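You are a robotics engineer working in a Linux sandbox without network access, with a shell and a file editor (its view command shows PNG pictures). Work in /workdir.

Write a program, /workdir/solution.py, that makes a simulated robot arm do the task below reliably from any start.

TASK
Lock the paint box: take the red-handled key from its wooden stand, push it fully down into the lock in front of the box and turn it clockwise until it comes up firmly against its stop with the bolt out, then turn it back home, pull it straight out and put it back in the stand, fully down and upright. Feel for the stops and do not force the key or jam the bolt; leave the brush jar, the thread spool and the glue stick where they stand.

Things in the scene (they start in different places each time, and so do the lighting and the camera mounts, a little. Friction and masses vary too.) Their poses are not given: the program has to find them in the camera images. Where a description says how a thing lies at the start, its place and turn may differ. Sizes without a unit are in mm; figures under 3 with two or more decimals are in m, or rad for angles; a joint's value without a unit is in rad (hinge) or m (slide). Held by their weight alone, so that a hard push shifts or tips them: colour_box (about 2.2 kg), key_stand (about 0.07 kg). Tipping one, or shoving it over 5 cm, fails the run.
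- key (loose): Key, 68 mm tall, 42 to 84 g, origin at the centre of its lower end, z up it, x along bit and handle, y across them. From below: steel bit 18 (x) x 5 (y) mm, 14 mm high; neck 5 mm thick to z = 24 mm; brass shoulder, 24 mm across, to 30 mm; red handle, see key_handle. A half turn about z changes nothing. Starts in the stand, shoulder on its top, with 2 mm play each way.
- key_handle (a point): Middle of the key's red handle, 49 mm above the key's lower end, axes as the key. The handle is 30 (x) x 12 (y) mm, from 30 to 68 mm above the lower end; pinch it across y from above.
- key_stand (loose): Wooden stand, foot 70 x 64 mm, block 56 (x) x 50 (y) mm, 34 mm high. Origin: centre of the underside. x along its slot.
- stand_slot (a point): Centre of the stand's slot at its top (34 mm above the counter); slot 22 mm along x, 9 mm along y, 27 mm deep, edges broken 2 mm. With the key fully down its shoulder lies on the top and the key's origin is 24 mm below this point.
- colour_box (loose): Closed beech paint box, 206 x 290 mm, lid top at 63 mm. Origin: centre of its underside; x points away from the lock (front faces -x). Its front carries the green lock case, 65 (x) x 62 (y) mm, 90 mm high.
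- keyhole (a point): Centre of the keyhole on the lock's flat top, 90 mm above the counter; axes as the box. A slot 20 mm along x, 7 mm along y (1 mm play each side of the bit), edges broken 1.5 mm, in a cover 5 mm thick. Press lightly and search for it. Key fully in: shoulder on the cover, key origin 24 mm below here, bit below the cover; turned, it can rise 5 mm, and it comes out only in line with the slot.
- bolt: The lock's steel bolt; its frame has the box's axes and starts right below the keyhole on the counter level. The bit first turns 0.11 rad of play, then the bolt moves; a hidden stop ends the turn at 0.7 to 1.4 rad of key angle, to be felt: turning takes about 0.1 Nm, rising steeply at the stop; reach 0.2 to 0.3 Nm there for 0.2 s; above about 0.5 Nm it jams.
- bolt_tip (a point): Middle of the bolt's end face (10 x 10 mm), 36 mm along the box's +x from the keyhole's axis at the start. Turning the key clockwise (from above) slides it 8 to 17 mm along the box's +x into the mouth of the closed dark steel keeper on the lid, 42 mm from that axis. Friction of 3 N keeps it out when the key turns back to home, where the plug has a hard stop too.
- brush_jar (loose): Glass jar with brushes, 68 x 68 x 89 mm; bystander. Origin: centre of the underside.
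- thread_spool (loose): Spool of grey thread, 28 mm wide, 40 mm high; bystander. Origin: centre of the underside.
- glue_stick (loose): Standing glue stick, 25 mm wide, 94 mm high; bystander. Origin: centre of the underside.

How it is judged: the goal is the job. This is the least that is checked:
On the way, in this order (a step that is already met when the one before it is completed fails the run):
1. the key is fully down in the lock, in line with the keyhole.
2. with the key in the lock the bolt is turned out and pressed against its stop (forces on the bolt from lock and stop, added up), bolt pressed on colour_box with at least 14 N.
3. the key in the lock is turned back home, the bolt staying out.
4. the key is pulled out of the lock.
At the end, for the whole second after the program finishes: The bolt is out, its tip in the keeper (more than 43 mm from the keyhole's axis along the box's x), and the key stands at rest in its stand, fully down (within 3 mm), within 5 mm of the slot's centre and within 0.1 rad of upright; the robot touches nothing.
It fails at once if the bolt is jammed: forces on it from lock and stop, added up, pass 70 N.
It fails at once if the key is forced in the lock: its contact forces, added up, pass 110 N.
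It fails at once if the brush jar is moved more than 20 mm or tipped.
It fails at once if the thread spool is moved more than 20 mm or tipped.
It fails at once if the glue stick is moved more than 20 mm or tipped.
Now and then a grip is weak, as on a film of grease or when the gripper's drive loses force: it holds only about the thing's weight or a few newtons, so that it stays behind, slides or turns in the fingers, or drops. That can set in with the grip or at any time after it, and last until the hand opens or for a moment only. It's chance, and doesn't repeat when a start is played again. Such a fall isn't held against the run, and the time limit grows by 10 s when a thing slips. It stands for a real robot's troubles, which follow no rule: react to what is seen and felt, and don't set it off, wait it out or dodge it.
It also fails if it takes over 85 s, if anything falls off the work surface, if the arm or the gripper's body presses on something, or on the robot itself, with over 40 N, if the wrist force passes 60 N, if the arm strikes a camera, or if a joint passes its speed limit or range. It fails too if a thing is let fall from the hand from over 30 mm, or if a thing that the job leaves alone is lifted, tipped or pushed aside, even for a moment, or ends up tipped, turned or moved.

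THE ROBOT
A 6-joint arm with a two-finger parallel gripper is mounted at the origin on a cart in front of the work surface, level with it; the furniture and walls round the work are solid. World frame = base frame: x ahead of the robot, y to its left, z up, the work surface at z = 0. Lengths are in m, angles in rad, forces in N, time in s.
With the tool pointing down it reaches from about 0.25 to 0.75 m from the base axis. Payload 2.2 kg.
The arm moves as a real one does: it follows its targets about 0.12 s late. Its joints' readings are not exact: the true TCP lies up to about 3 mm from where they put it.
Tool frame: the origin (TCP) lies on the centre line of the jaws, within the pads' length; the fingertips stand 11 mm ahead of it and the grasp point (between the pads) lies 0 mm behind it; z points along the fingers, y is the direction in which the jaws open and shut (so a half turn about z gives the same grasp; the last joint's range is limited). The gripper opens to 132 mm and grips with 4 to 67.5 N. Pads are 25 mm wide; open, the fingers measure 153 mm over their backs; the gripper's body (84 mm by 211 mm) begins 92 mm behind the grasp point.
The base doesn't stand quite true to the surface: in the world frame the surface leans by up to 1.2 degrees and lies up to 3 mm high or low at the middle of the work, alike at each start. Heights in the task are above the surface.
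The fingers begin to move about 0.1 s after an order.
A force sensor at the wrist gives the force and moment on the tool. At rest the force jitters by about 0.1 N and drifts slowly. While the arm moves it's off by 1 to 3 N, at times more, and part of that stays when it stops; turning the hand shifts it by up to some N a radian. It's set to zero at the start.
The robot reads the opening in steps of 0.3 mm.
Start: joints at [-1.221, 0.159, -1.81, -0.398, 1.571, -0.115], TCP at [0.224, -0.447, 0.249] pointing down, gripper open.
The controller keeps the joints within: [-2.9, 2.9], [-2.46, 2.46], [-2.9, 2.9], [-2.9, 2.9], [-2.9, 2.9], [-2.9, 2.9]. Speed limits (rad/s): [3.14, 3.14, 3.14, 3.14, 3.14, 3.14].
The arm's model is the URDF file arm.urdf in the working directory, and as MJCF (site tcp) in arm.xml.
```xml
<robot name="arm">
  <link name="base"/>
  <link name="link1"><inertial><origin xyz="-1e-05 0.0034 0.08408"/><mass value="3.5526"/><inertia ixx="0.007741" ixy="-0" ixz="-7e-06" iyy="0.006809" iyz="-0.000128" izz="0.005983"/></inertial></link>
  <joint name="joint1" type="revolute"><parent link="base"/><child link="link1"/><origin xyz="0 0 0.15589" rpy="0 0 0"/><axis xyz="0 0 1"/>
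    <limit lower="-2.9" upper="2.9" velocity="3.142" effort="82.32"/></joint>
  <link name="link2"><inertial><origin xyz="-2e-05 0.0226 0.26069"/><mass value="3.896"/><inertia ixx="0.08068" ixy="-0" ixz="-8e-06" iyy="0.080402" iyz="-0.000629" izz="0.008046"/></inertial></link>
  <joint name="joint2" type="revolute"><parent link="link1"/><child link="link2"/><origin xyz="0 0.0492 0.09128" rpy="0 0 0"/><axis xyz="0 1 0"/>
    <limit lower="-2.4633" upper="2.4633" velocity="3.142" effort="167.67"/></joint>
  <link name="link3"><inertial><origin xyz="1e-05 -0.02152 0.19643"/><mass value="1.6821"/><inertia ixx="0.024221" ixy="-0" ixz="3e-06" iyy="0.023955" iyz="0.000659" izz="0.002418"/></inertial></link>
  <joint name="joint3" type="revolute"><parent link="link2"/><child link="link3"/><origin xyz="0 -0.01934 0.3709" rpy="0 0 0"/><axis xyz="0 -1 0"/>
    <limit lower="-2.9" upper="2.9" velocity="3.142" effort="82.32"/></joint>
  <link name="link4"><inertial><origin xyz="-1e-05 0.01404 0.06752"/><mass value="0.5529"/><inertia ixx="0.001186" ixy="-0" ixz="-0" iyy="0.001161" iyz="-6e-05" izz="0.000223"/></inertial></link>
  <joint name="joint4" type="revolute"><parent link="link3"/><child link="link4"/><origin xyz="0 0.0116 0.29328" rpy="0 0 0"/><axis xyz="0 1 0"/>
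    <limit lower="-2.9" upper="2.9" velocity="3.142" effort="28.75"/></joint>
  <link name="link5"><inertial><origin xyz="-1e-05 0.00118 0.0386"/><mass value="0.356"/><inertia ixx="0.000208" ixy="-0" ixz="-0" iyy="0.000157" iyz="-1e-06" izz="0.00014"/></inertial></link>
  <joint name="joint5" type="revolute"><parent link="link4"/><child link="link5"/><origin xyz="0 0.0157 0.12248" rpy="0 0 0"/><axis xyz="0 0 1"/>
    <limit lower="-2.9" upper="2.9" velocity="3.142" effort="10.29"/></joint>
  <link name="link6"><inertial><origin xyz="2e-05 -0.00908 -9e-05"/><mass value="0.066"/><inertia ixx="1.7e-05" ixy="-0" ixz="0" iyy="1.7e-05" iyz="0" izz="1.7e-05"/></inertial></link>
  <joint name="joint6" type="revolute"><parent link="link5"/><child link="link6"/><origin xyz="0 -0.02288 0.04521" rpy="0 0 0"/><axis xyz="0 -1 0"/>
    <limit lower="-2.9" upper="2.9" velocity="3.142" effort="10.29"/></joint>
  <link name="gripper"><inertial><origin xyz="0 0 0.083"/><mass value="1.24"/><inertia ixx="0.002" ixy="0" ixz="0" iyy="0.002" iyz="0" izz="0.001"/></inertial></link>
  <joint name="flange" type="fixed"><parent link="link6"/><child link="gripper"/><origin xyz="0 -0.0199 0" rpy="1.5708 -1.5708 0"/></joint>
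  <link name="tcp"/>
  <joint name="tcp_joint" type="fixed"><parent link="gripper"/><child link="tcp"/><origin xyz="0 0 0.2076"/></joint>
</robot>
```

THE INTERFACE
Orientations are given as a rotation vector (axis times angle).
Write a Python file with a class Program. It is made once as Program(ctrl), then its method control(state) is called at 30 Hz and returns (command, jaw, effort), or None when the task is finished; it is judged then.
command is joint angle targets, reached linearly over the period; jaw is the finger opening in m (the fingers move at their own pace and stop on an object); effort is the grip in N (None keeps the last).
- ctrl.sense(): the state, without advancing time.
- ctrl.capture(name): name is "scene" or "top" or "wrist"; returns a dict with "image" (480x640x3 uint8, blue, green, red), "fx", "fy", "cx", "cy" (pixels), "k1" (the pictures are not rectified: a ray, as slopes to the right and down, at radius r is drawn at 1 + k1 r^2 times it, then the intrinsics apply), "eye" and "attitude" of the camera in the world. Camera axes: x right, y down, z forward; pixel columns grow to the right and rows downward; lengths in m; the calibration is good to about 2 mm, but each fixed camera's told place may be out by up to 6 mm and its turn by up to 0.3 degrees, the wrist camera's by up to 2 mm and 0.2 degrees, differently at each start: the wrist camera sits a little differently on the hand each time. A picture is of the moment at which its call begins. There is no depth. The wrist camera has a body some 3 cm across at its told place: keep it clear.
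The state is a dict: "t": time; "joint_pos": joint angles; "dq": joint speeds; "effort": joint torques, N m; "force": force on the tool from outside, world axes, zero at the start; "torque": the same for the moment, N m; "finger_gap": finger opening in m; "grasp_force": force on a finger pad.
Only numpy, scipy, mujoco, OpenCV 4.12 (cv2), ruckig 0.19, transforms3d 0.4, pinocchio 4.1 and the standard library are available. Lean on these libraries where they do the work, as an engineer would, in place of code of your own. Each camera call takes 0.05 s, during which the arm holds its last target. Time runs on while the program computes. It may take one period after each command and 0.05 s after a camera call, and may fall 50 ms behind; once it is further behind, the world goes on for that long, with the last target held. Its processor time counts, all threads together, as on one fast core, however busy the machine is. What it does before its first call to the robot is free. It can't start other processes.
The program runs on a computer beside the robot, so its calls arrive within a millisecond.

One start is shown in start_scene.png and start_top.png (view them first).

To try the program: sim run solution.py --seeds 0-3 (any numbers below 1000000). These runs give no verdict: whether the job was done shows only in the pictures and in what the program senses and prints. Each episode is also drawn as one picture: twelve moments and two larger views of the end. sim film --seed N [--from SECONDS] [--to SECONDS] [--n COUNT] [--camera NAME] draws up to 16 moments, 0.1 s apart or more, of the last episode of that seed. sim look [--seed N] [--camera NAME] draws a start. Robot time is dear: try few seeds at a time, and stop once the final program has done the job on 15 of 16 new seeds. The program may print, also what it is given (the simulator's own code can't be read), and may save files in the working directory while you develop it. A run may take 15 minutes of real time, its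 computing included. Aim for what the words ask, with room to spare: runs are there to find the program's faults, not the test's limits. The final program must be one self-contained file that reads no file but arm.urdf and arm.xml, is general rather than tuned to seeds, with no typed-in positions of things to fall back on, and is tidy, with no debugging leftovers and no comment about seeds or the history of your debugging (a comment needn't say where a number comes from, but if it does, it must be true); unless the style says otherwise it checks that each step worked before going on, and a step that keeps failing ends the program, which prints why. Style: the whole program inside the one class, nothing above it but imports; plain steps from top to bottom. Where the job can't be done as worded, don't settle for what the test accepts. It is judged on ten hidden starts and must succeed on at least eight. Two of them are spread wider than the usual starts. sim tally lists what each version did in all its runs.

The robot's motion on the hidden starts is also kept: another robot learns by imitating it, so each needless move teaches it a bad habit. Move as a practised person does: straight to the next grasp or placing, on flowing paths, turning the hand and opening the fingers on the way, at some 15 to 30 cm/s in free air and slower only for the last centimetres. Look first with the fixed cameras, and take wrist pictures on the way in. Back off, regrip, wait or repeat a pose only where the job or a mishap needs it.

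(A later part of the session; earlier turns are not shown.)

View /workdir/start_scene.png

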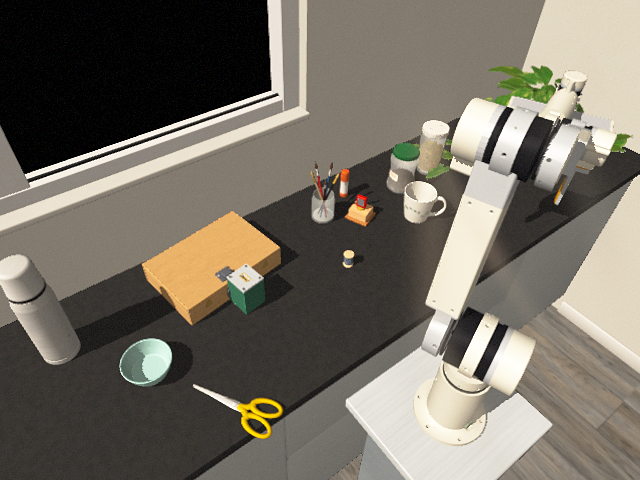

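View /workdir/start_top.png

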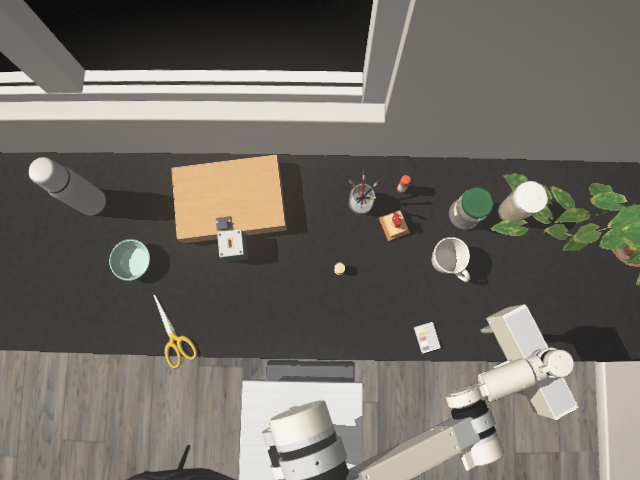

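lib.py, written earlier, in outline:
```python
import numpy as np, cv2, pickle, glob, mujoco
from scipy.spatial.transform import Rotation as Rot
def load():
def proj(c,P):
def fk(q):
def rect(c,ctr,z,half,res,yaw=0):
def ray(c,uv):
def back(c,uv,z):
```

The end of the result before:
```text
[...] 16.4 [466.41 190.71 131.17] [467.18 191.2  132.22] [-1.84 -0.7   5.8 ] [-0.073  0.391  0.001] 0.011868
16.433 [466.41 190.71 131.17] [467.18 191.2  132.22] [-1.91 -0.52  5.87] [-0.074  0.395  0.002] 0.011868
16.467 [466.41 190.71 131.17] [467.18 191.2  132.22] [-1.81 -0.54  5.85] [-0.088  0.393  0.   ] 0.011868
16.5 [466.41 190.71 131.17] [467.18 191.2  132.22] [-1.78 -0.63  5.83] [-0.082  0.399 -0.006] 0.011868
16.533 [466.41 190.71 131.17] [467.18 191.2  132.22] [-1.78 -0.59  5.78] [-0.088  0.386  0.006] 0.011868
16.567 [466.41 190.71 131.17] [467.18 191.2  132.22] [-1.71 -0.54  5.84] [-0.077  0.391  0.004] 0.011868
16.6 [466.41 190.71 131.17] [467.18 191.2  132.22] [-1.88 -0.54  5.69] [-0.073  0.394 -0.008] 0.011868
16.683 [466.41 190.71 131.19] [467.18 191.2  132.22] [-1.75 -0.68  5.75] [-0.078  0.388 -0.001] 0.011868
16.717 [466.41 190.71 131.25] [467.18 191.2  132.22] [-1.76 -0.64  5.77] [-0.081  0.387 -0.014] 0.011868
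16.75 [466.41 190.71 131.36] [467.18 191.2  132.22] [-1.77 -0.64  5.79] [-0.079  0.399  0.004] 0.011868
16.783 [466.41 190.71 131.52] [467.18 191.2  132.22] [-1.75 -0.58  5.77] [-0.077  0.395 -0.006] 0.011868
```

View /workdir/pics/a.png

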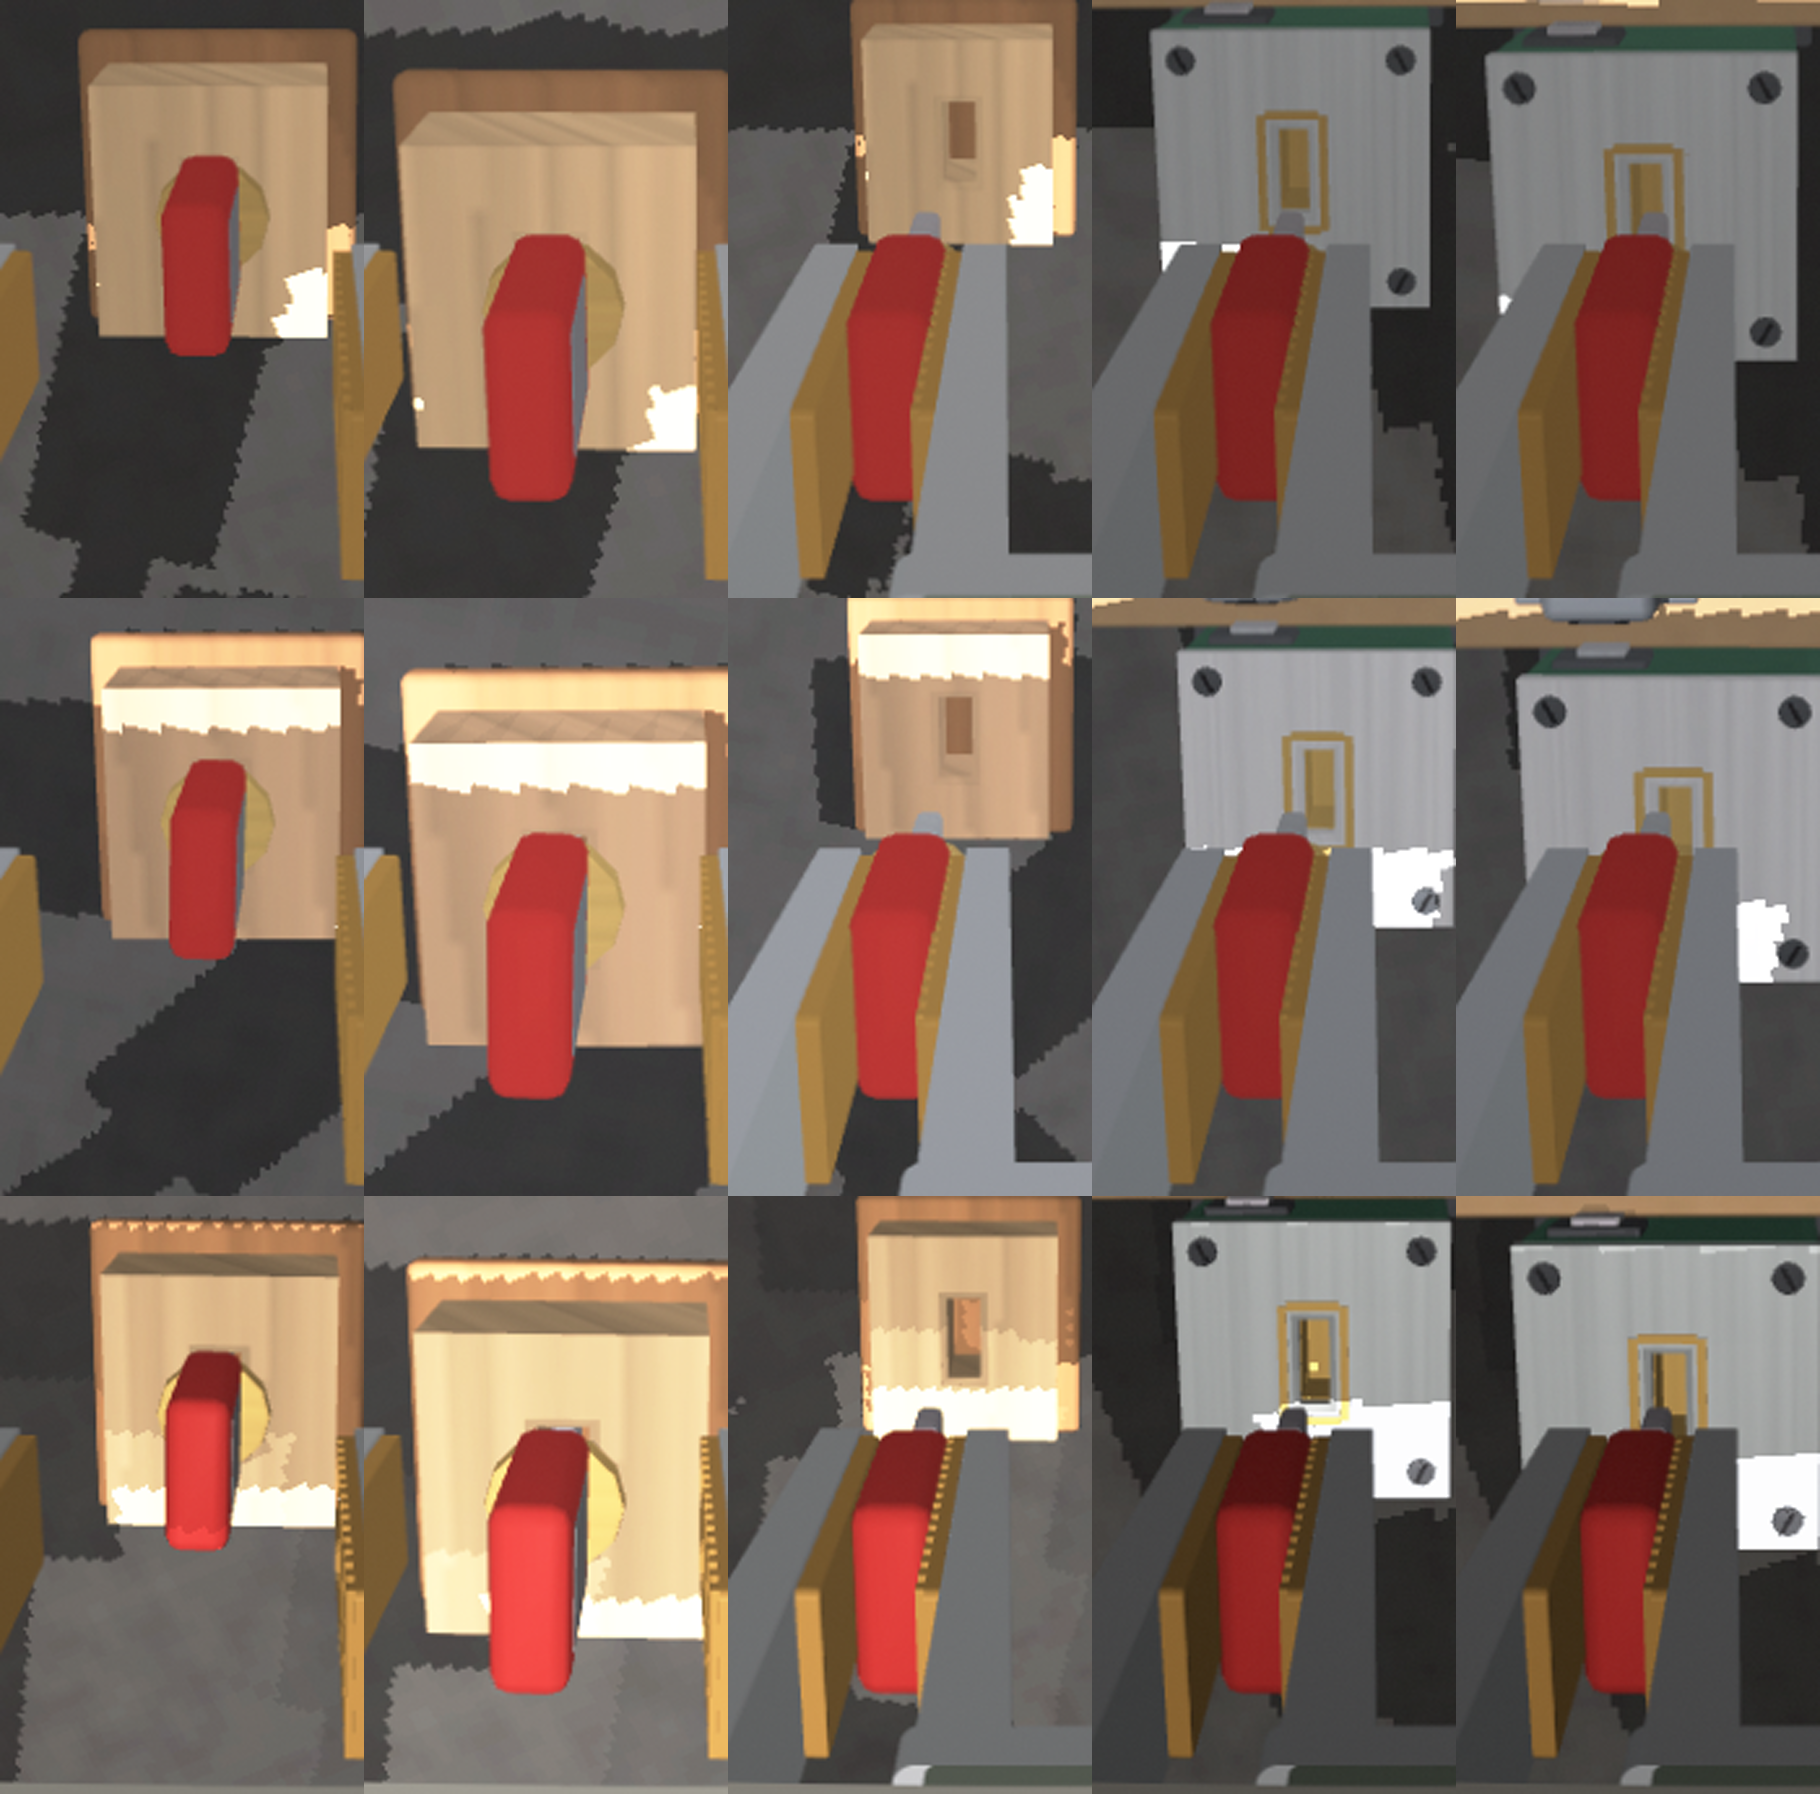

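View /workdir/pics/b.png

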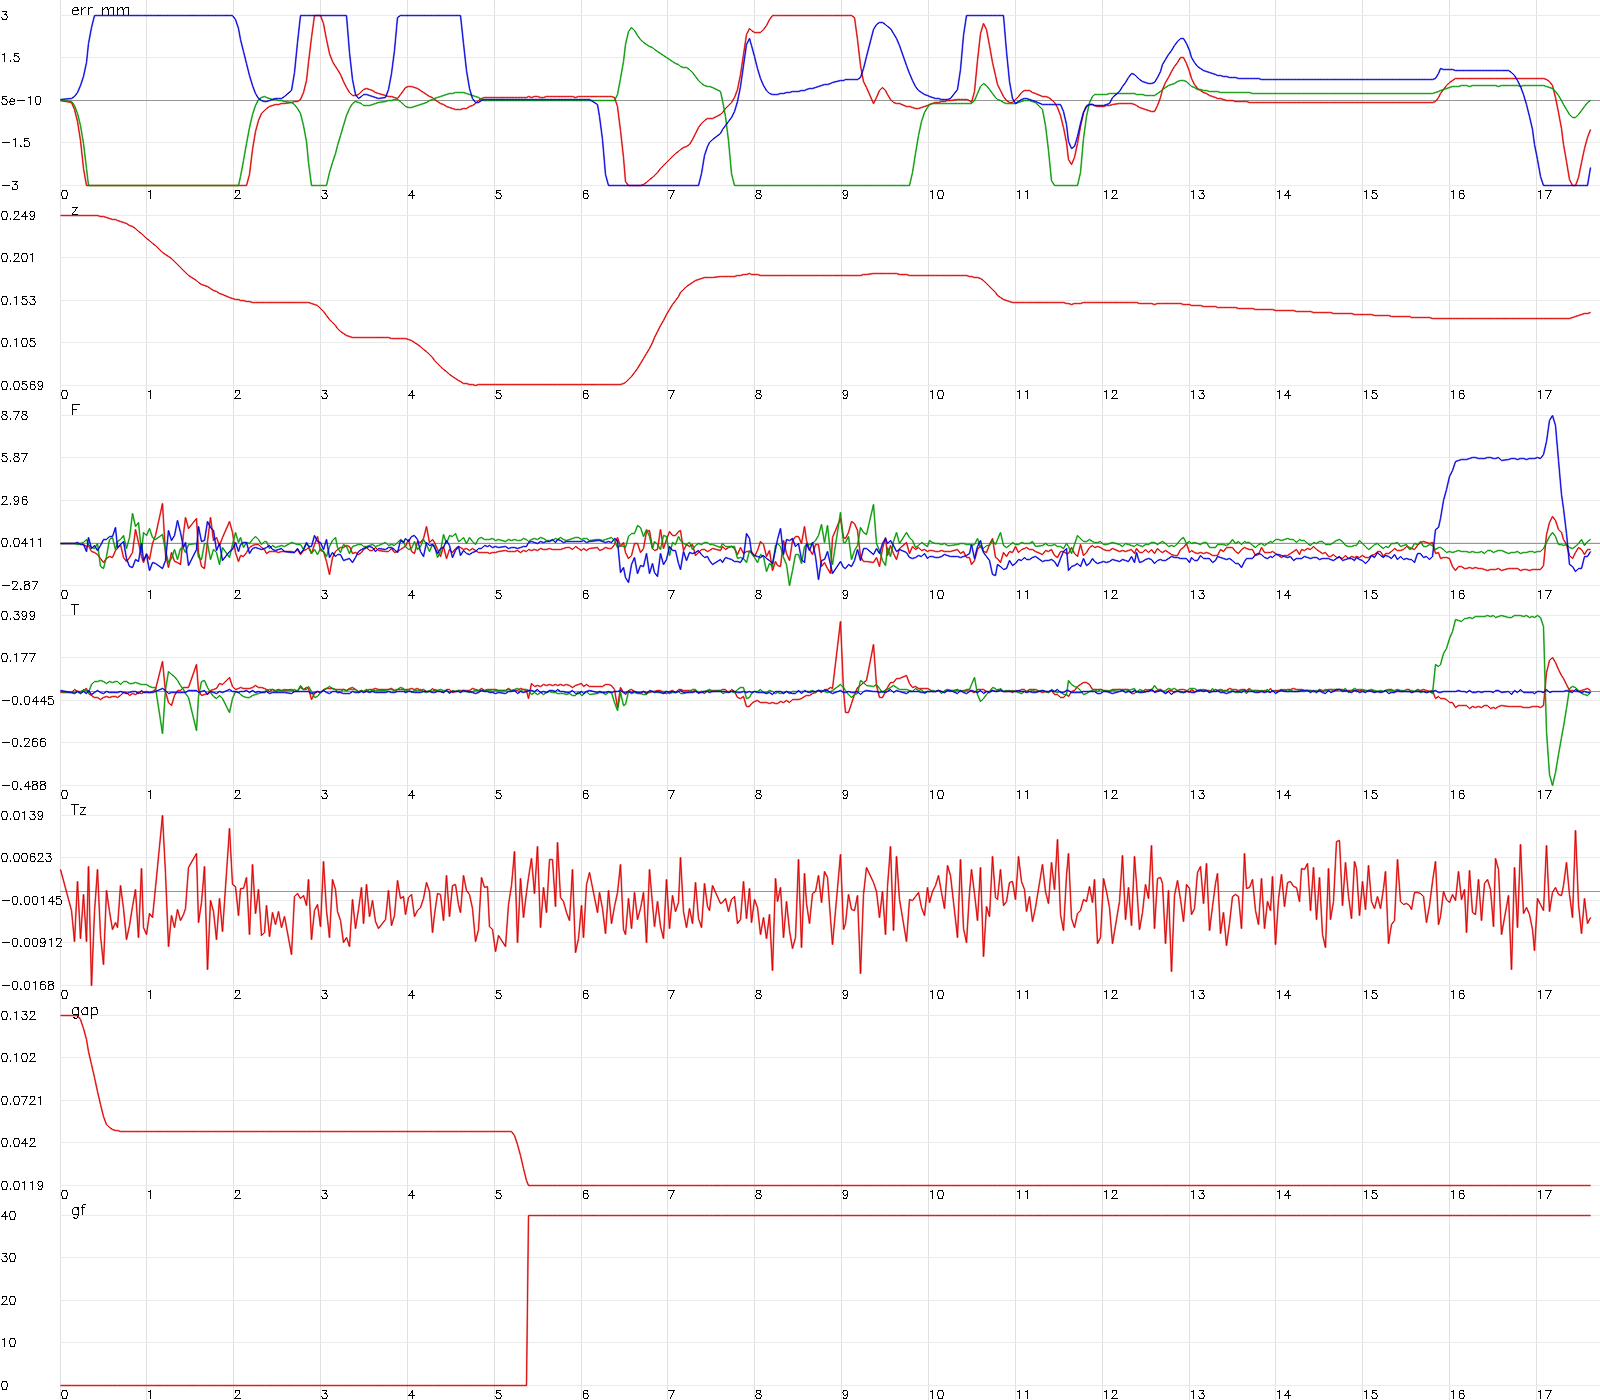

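```bash
cd /workdir; python - <<'E'
from lib import *
log,pics=pickle.load(open(sorted(glob.glob('data/probe_*'))[0],'rb'))
log=[l for l in log if l['t']>9.9]
t=[l['t'] for l in log]; Q=np.array([l['joint_pos'] for l in log]); C=np.array([l['qc'] for l in log])
i0=40
plot(t,[('j%d'%k,np.c_[np.clip((Q-C)[:,k]*1000,-8,8),np.clip(np.gradient(C[:,k])*30*120,-8,8)*-1]) for k in range(6)],'pics/b.png')
for l in log[-32:]: print(round(l['t'],3),((l['qc']-log[-40]['qc'])*1000).round(2),((l['joint_pos']-log[-40]['qc'])*1000).round(2),l['force'].round(1), l['effort'].round(1))
E
```

View /workdir/pics/b.png

```text
16.533 [0. 0. 0. 0. 0. 0.] [ 0.53 -0.91  1.02 -1.32  0.01  0.03] [-1.8 -0.6  5.8] [-5.  -4.7  3.2 -4.   0.   0.5]
16.567 [0. 0. 0. 0. 0. 0.] [ 0.53 -0.91  1.02 -1.32  0.01  0.03] [-1.7 -0.5  5.8] [-5.1 -4.8  3.3 -3.9  0.1  0.5]
16.6 [ 0.   -0.01  0.    0.01  0.    0.  ] [ 0.53 -0.91  1.02 -1.32  0.01  0.03] [-1.9 -0.5  5.7] [-5.  -4.7  3.2 -4.   0.   0.5]
16.683 [ 0.   -0.06  0.04  0.09  0.    0.  ] [ 0.53 -0.91  1.02 -1.32  0.01  0.03] [-1.7 -0.7  5.8] [-5.1 -4.7  3.2 -3.9  0.1  0.5]
16.717 [ 0.   -0.19  0.12  0.3   0.    0.  ] [ 0.53 -0.91  1.02 -1.32  0.01  0.03] [-1.8 -0.6  5.8] [-5.  -4.7  3.2 -4.  -0.   0.5]
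16.75 [ 0.   -0.42  0.26  0.68  0.    0.  ] [ 0.53 -0.91  1.02 -1.32  0.01  0.03] [-1.8 -0.6  5.8] [-5.1 -4.9  3.2 -4.   0.   0.5]
16.783 [ 0.   -0.77  0.49  1.26  0.    0.  ] [ 0.53 -0.91  1.02 -1.32  0.01  0.03] [-1.7 -0.6  5.8] [-5.  -5.   3.2 -3.9  0.1  0.6]
16.817 [ 0.   -1.26  0.8   2.05  0.    0.  ] [ 0.52 -0.91  1.02 -1.31  0.01  0.03] [-1.9 -0.7  5.8] [-5.1 -5.5  3.4 -3.8  0.   0.5]
16.85 [ 0.   -1.88  1.19  3.07  0.    0.  ] [ 0.53 -0.91  1.02 -1.32  0.01  0.03] [-1.8 -0.7  5.8] [-5.  -6.3  3.6 -3.7  0.   0.6]
16.883 [ 0.   -2.64  1.68  4.32  0.    0.  ] [ 0.53 -0.91  1.02 -1.32  0.01  0.03] [-1.8 -0.7  5.7] [-5.1 -7.3  3.8 -3.4  0.   0.5]
16.917 [ 0.   -3.53  2.25  5.78  0.    0.  ] [ 0.53 -0.91  1.02 -1.32  0.01  0.03] [-1.8 -0.6  5.8] [-5.  -8.7  4.2 -3.2 -0.   0.5]
16.95 [ 0.   -4.54  2.9   7.44  0.    0.  ] [ 0.53 -0.91  1.02 -1.32  0.01  0.03] [-1.8 -0.5  5.8] [ -5.1 -10.4   4.7  -2.8   0.    0.6]
16.983 [ 0.   -5.65  3.62  9.27  0.    0.  ] [ 0.53 -0.91  1.02 -1.32  0.01  0.03] [-1.8 -0.7  5.8] [ -5.  -12.3   5.3  -2.4   0.1   0.5]
17.017 [ 0.   -6.85  4.4  11.25  0.    0.  ] [ 0.53 -0.91  1.02 -1.32  0.01  0.03] [-1.8 -0.6  5.9] [ -5.1 -14.6   5.9  -1.8   0.    0.5]
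17.05 [ 0.   -8.11  5.23 13.34  0.   -0.  ] [ 0.53 -0.91  1.02 -1.32  0.01  0.03] [-1.8 -0.6  5.8] [ -5.  -17.2   6.7  -1.1   0.    0.6]
17.083 [ 0.   -9.42  6.09 15.51  0.    0.  ] [ 0.53 -0.91  1.04 -1.27  0.01  0.03] [-1.6 -0.4  6.1] [ -5.  -20.    7.5  -0.6   0.    0.5]
17.117 [  0.   -10.75   6.98  17.72   0.     0.  ] [ 0.52 -0.96  1.18 -0.75  0.02  0.03] [0.6 0.1 7. ] [ -5.1 -22.9   8.4  -0.2   0.1   0.5]
17.15 [  0.   -12.07   7.86  19.93   0.     0.  ] [ 0.51 -1.01  1.28 -0.32  0.02  0.02] [1.4 0.4 8.4] [ -5.1 -26.    9.4   0.4   0.    0.6]
17.183 [  0.   -13.37   8.74  22.1    0.     0.  ] [ 0.51 -1.26  1.3   0.52  0.01  0.02] [1.8 0.8 8.8] [ -5.1 -26.1  10.4   0.7   0.1   0.5]
17.217 [  0.   -14.61   9.58  24.19   0.     0.  ] [ 0.51 -1.96  1.25  2.44  0.01  0.03] [1.5 0.5 8.1] [ -5.1 -25.8  11.4   0.4   0.1   0.5]
17.25 [  0.   -15.79  10.38  26.18   0.     0.  ] [ 0.52 -2.88  1.24  5.09  0.    0.03] [ 1.  -0.1  5.7] [ -5.1 -25.9  11.9  -0.    0.1   0.5]
17.283 [  0.   -16.88  11.13  28.01   0.     0.  ] [ 0.52 -3.81  1.45  8.22 -0.    0.03] [ 0.8 -0.1  3.4] [ -5.  -26.8  12.4  -0.5   0.    0.5]
17.317 [  0.   -17.86  11.81  29.67   0.    -0.  ] [ 0.52 -4.72  1.67 11.34 -0.    0.03] [ 0.3 -0.1  2.4] [ -5.1 -28.1  13.4  -0.7   0.1   0.5]
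17.35 [  0.   -18.73  12.41  31.13   0.     0.  ] [ 5.200e-01 -5.710e+00  1.980e+00  1.482e+01 -1.000e-02  3.000e-02] [-0.1 -0.1  0.7] [ -5.2 -30.   14.6  -1.1   0.1   0.5]
17.383 [  0.   -19.46  12.92  32.38   0.     0.  ] [ 0.52 -6.92  2.47 18.95 -0.    0.03] [-0.8 -0.3 -1.5] [ -5.2 -31.1  15.7  -1.7   0.    0.5]
17.417 [ -0.   -20.06  13.34  33.4    0.     0.  ] [ 0.52 -8.39  3.26 22.62 -0.    0.03] [-1.  -0.4 -1.6] [ -5.3 -31.3  16.2  -1.8  -0.    0.5]
17.45 [ -0.   -20.53  13.66  34.19  -0.     0.  ] [ 5.200e-01 -1.006e+01  4.450e+00  2.530e+01 -1.000e-02  3.000e-02] [-0.6 -0.2 -2. ] [ -5.4 -30.8  16.   -1.8   0.    0.5]
17.483 [  0.   -20.87  13.9   34.77   0.     0.  ] [  0.52 -11.84   5.97  27.26  -0.     0.03] [-0.3 -0.  -1.8] [ -5.5 -30.1  15.5  -1.6  -0.    0.5]
17.517 [  0.   -21.09  14.06  35.15   0.    -0.  ] [  0.52 -13.6    7.56  28.81  -0.     0.03] [-0.5  0.2 -1.8] [ -5.6 -29.4  15.2  -1.6   0.    0.6]
17.55 [  0.   -21.21  14.14  35.36   0.     0.  ] [ 5.200e-01 -1.521e+01  9.020e+00  3.014e+01 -0.000e+00  3.000e-02] [-0.8 -0.1 -1. ] [ -5.7 -28.9  14.8  -1.5   0.    0.6]
17.583 [  0.   -21.26  14.18  35.44   0.     0.  ] [ 5.200e-01 -1.661e+01  1.023e+01  3.129e+01 -0.000e+00  3.000e-02] [-0.5  0.1 -0.9] [ -5.7 -28.6  14.8  -1.6   0.1   0.5]
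17.617 [  0.   -21.27  14.18  35.45   0.     0.  ] [ 5.200e-01 -1.775e+01  1.115e+01  3.226e+01 -0.000e+00  3.000e-02] [-0.4  0.2 -0.6] [ -5.8 -28.6  14.8  -1.5   0.    0.6]
```

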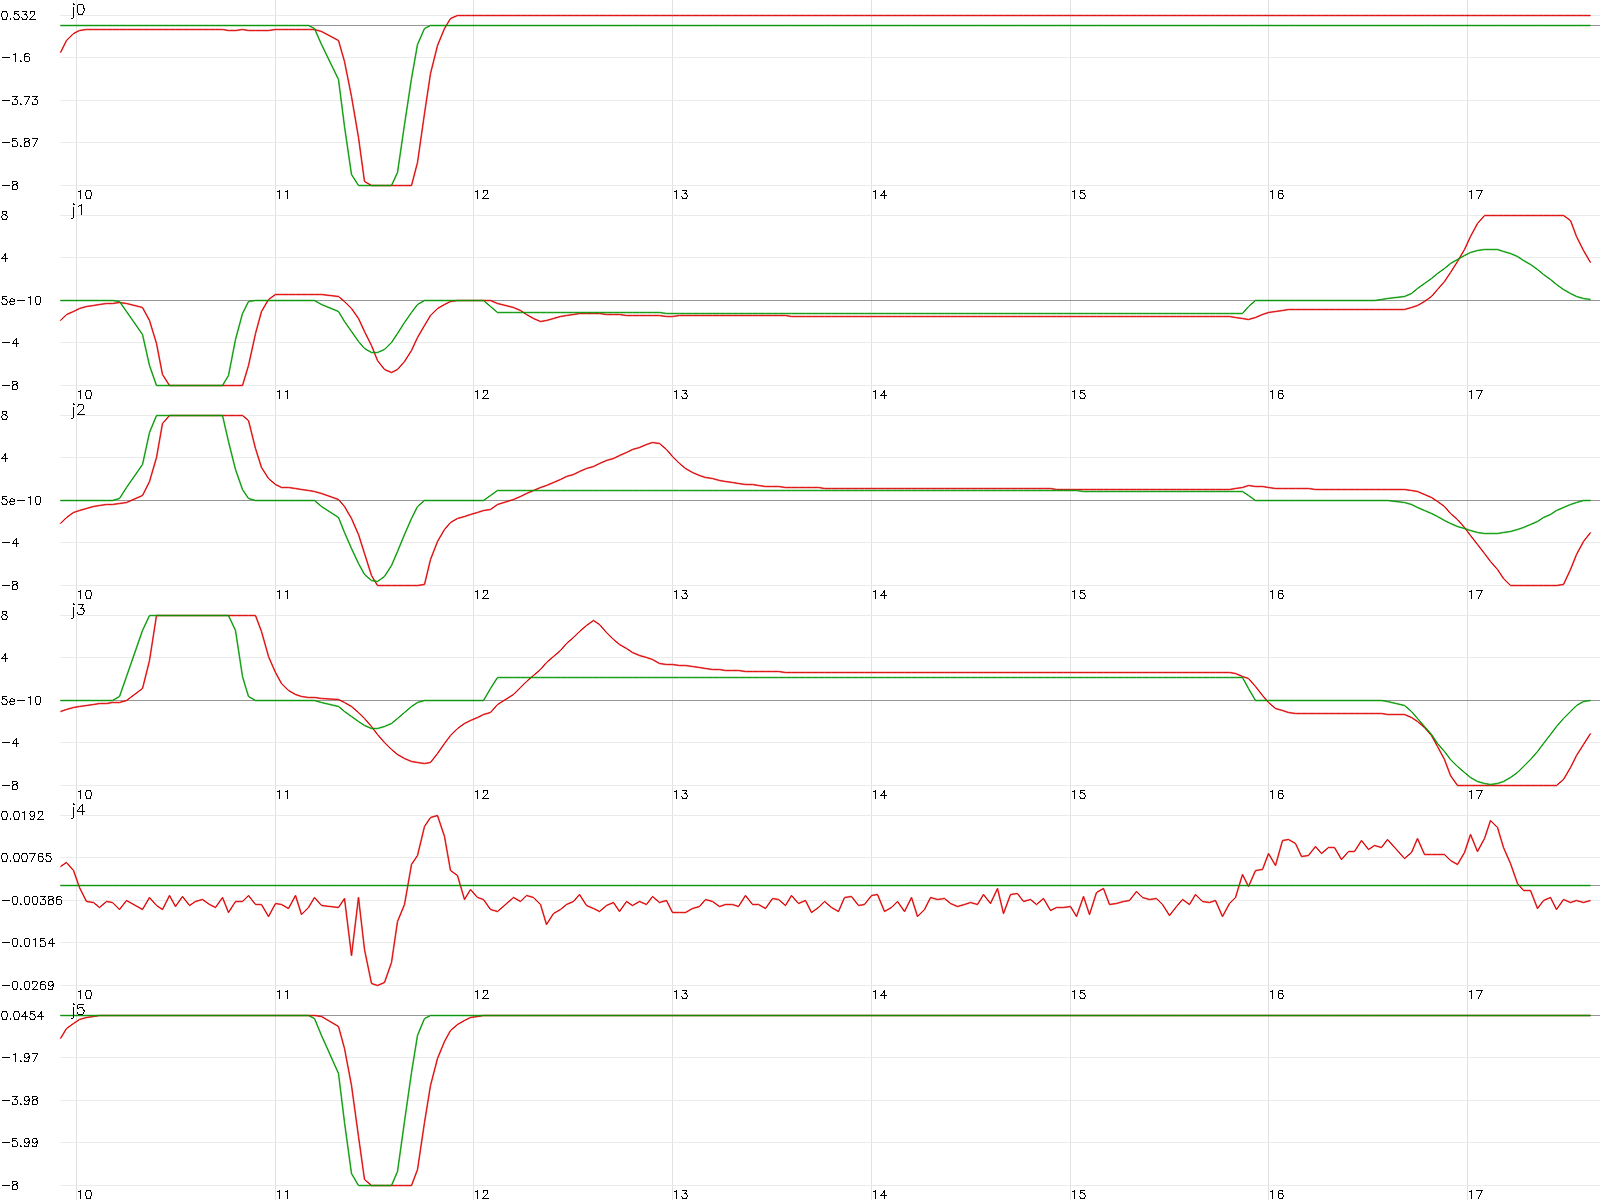

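```bash
cd /workdir; python - <<'E'
from lib import *
D=load()
T=[np.hstack([cv2.resize(x['wrist']['image'][270:430,a:a+120],None,fx=3.5,fy=3.5,interpolation=cv2.INTER_CUBIC) for a in (20,380)]) for x in D[:6]]
cv2.imwrite('pics/a.png',np.vstack([np.hstack(T[i:i+2]) for i in (0,2,4)]))
for x in D:
    h=cv2.cvtColor(x['wrist']['image'],cv2.COLOR_BGR2HSV); print(h[340,85],h[350,443],h[380,460],h[300,470],h[330,500])
T=[]
for j,f in enumerate(sorted(glob.glob('data/probe_*'))):
    log,pics=pickle.load(open(f,'rb'))
    c=[c for c in pics if c['tag']=='l18'][0]; p,R=fk(c['st']['joint_pos']); yaw=np.arctan2(R[1,0],R[0,0])
    T.append(np.vstack([rect(c,p,.087,.05,.0002,yaw) for c in pics[11:14]]))
cv2.imwrite('pics/b.png',np.hstack(T))
E
```

View /workdir/pics/a.png

View /workdir/pics/b.png

```text
[ 17 156 124] [ 17 133 134] [ 17 146 177] [ 15  33 170] [ 15  35 216]
[ 19 153 127] [ 18 151 142] [ 18 150 131] [ 19  14 148] [ 17  19 192]
[ 18 151 135] [ 18 149 145] [ 18 150 143] [ 17  23 180] [ 21  23 224]
[ 18 155  97] [ 18 158 129] [ 18 158 144] [ 14  23 169] [ 16  26 209]
[ 17 152  99] [ 18 148 159] [ 17 152 194] [ 13  14 168] [ 14  17 194]
[ 18 154  98] [ 17 156 154] [ 17 157 177] [ 15   8 195] [ 17  10 220]
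[ 18 156  95] [ 18 156 103] [ 18 157 158] [ 18  18 143] [ 17  23 179]
[ 17 155  97] [ 18 156 111] [ 18 157 125] [ 12  20 164] [ 13  24 204]
```

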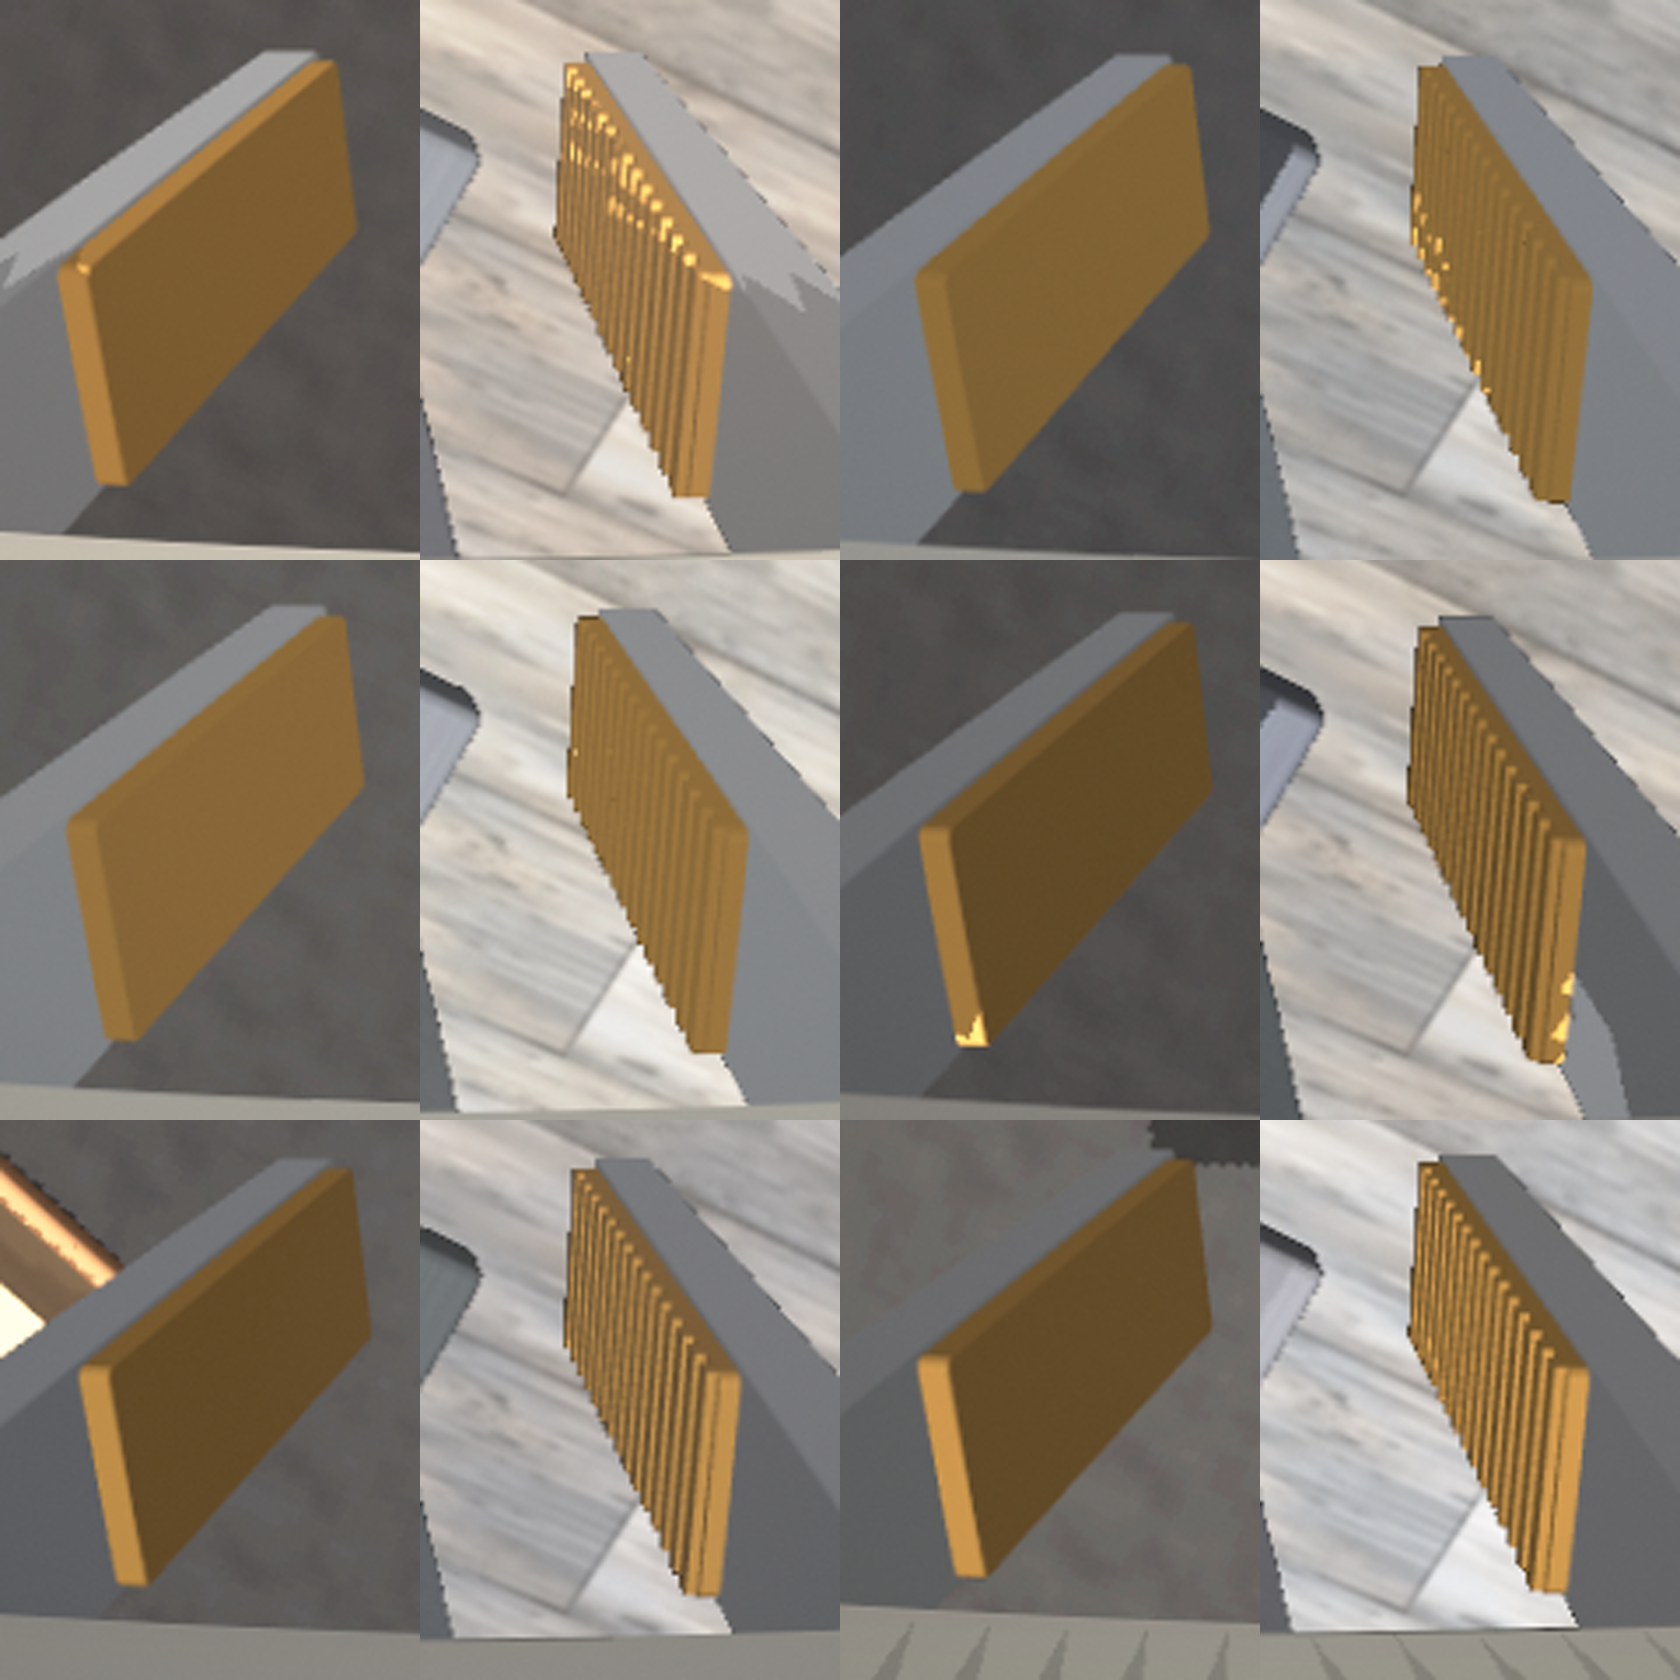

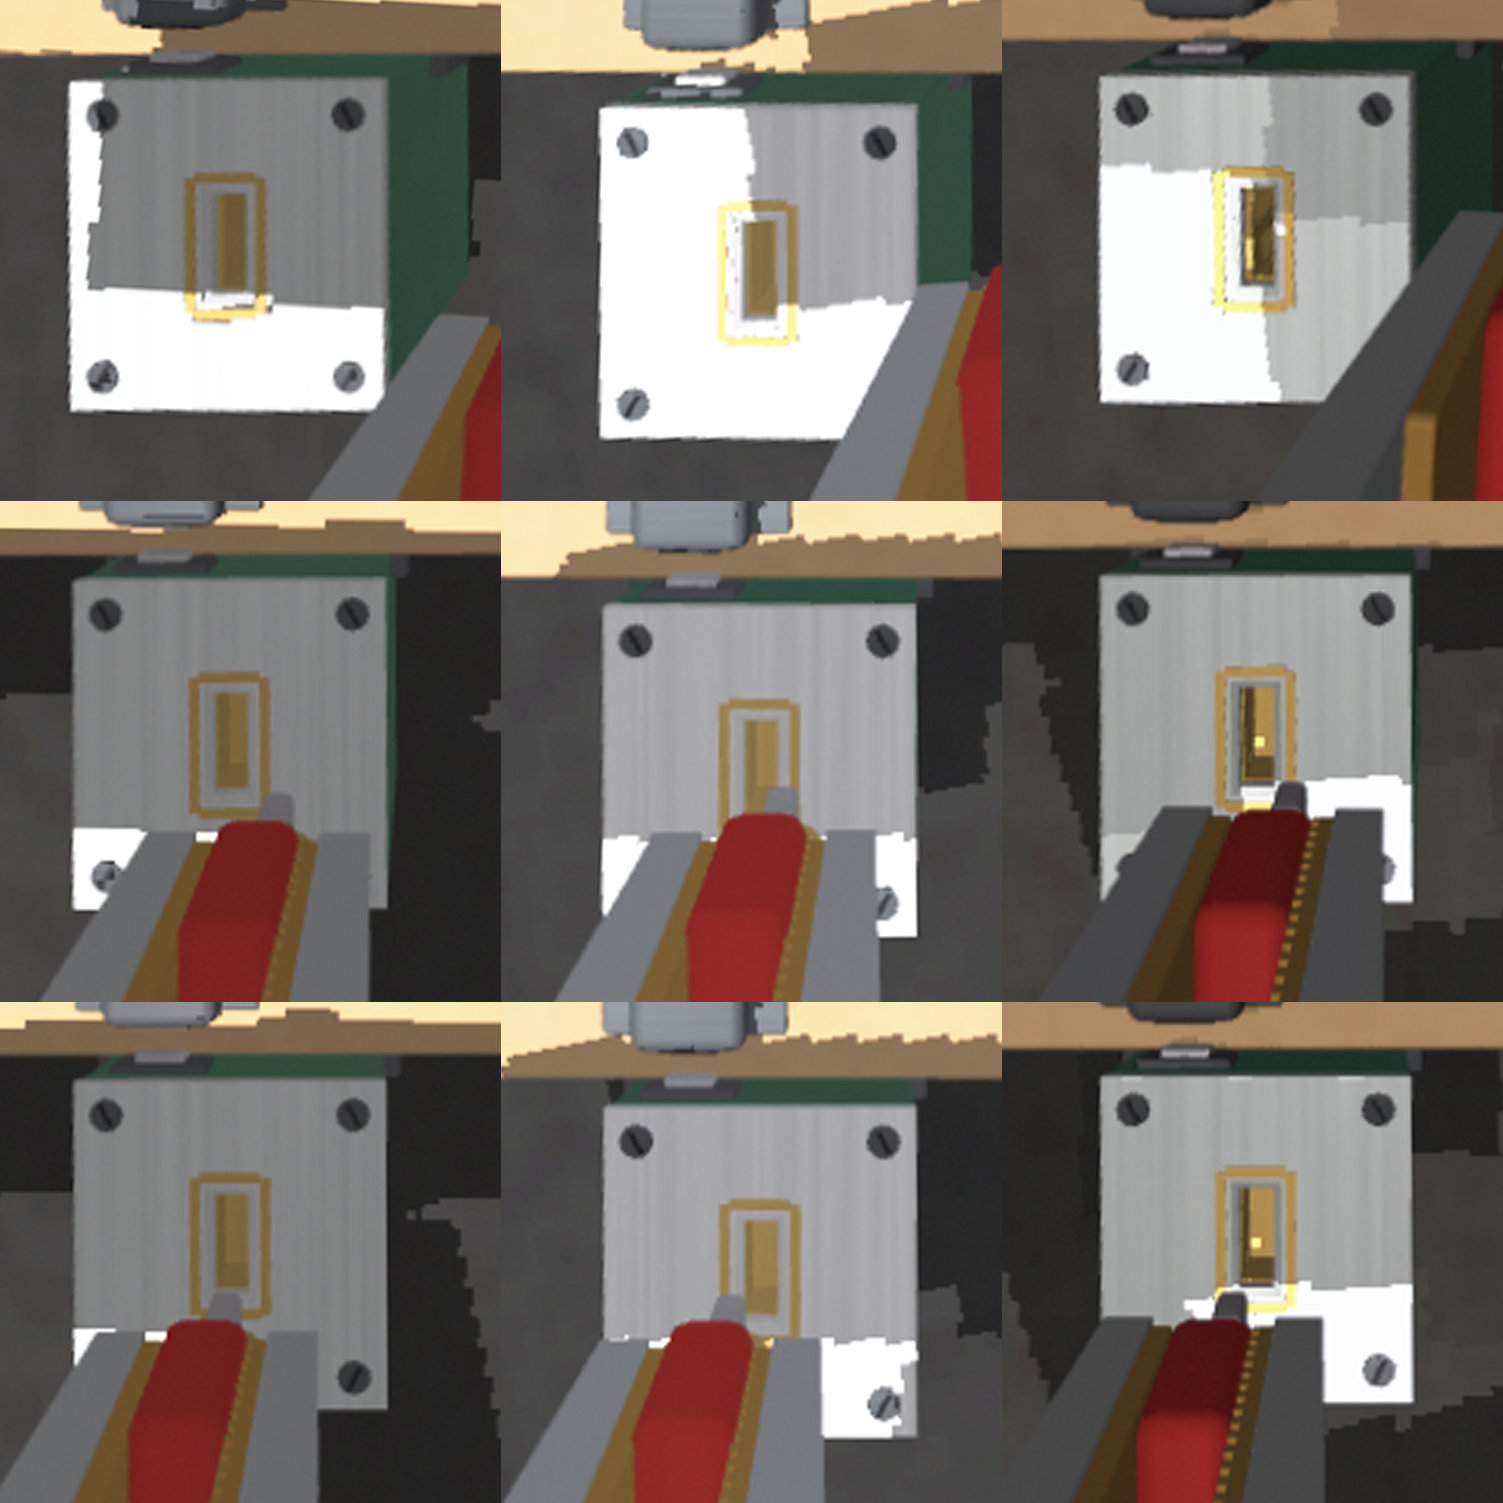

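```bash
cd /workdir; cat > v1.py <<'E'
from lib import *
from scipy.optimize import least_squares
import itertools
np.set_printoptions(suppress=True,linewidth=160,precision=2)
A=np.linspace(0,2*np.pi,32,endpoint=False); DIRS=np.c_[np.cos(A),np.sin(A)]
def slopes(c,uv):
    s=(np.asarray(uv,float)-[c['cx'],c['cy']])/[c['fx'],c['fy']]; u=s.copy()
    for _ in range(6): u=s/(1+c['k1']*(u**2).sum(-1,keepdims=True))
    return u
def box(x,y,z): return np.array(list(itertools.product(x,y,z)),float)
def outline(c,P,test,margin=20):
    uv=proj(c,P); lo=np.maximum(uv.min(0)-margin,0).astype(int); hi=(uv.max(0)+margin).astype(int)
    im=cv2.resize(c['image'][lo[1]:hi[1],lo[0]:hi[0]],None,fx=3,fy=3).astype(np.float32)
    mk=cv2.morphologyEx(test(*cv2.split(im)).astype(np.uint8),cv2.MORPH_OPEN,np.ones((3,3)))
    cs,_=cv2.findContours(mk,cv2.RETR_EXTERNAL,cv2.CHAIN_APPROX_SIMPLE)
    k=max(cs,key=cv2.contourArea)[:,0]
    return (slopes(c,(k-1)/3+lo)@DIRS.T).max(0)+1/6/c['fx']
def sup(c,P,r=0):
    p=(P-c['eye'])@Rot.from_rotvec(c['attitude']).as_matrix()
    return ((p[:,:2]@DIRS.T+r)/p[:,2:]).max(0)
pad=lambda b,g,r:(r>1.6*b)&(g>1.25*b)&(g>.55*r)
red=lambda b,g,r:(r>2.1*g)&(r>2.1*b)&(r>35)
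def toolcam(c,st):
    p,R=fk(st['joint_pos']); return dict(c,eye=R.T@(c['eye']-p),attitude=Rot.from_matrix(R.T@Rot.from_rotvec(c['attitude']).as_matrix()).as_rotvec())
def pads(g,s): return [box((-s[0],s[0]),(k*(g/2+s[4]),k*(g/2+s[1])),(s[2],s[3])) for k in (-1,1)]
PR=[pickle.load(open(f,'rb')) for f in sorted(glob.glob('data/probe_*'))]
if __name__=='__main__':
    V=[(toolcam(x['wrist'],x['state']),x['state']['finger_gap']) for x in load()]
    s0=np.array([.0115,.003,-.028,.01,0])
    O=[[outline(c,P,pad) for P in pads(g,s0)] for c,g in V]
    def res(v):
        s=np.r_[v[:4]/1000,0]; e=v[4:].reshape(-1,3)
        return np.r_[np.concatenate([(sup(dict(c,eye=c['eye']+e[i]/1000),P)-O[i][k])*487 for i,(c,g) in enumerate(V) for k,P in enumerate(pads(g,s))]),e.ravel()*.1]
    r=least_squares(res,np.r_[s0[:4]*1000,np.zeros(3*len(V))],loss='soft_l1',f_scale=.5)
    print(r.x[:4],r.x[4:].reshape(-1,3),r.x[4:].reshape(-1,3).mean(0),r.fun.std()); print(r.fun[:64*len(V)].reshape(-1,64).mean(0))
    s=np.r_[r.x[:4]/1000,0]
    for log,pics in PR:
        for c in pics[2:8]:
            g=c['st']['finger_gap']; c=toolcam(c,c['st']); o=[outline(c,P,pad,8) for P in pads(g,s)]
            r=least_squares(lambda e:np.concatenate([(sup(dict(c,eye=c['eye']+e/1000),P)-o[k])*487 for k,P in enumerate(pads(g,s))]),np.zeros(3),loss='soft_l1',f_scale=.5)
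            print(c['tag'],r.x,r.fun.std().round(2))
E
python v1.py
```

```text
[ 10.27   4.36 -43.47  12.07] [[ 1.42  1.44 -0.55]
 [ 1.63 -0.37 -0.09]
 [ 0.51  0.14  0.65]
 [ 1.87 -0.14 -0.76]
 [ 0.55  0.12 -0.74]
 [-0.21 -0.32  0.35]
 [ 0.66 -0.42  0.96]
 [ 0.82  0.62  0.18]] [0.9  0.13 0.  ] 1.8375374049465143
[ 0.7   0.1  -0.65 -1.53 -3.07 -1.78 -0.43  0.93  1.19  0.12 -0.95 -1.99 -2.97 -3.85 -4.6  -5.26  2.67  3.84  2.78  1.61  0.37 -0.27 -0.48 -0.9  -1.57 -1.06
 -0.51 -0.02  0.39  0.65  0.84  0.84 -0.88 -1.34 -0.71 -0.07  0.55  1.15  1.7   2.18  2.57  2.33  1.61  0.83  0.01 -0.82 -1.23 -0.21  0.69  0.75  0.49  0.19
 -0.14 -0.49 -0.84 -1.19 -1.54 -0.98 -0.41  0.17  0.71  0.97  0.61 -0.04]
mv [1.61 0.43 0.93] 1.67
mv [1.8  0.54 0.69] 1.67
mv [1.84 0.55 0.63] 1.67
k15 [1.84 0.6  0.55] 4.88
k11 [0.91 0.16 1.88] 4.29
k6 [ 0.61 -0.02  2.31] 4.3
mv [ 2.59 -0.01 -0.34] 1.36
mv [ 2.58 -0.01 -0.34] 1.36
mv [ 2.82  0.1  -0.61] 1.33
k15 [ 2.11 -0.18  0.37] 4.74
k11 [ 1.9  -0.3   0.71] 4.59
k6 [ 2.   -0.25  0.56] 4.89
mv [ 0.54 -0.12  1.81] 2.63
mv [ 0.6  -0.09  1.63] 2.6
mv [ 0.64 -0.07  1.59] 2.61
k15 [-0.48 -0.64  3.01] 3.81
k11 [-1.2  -1.    3.96] 3.71
k6 [-2.25 -1.66  5.62] 3.95
```

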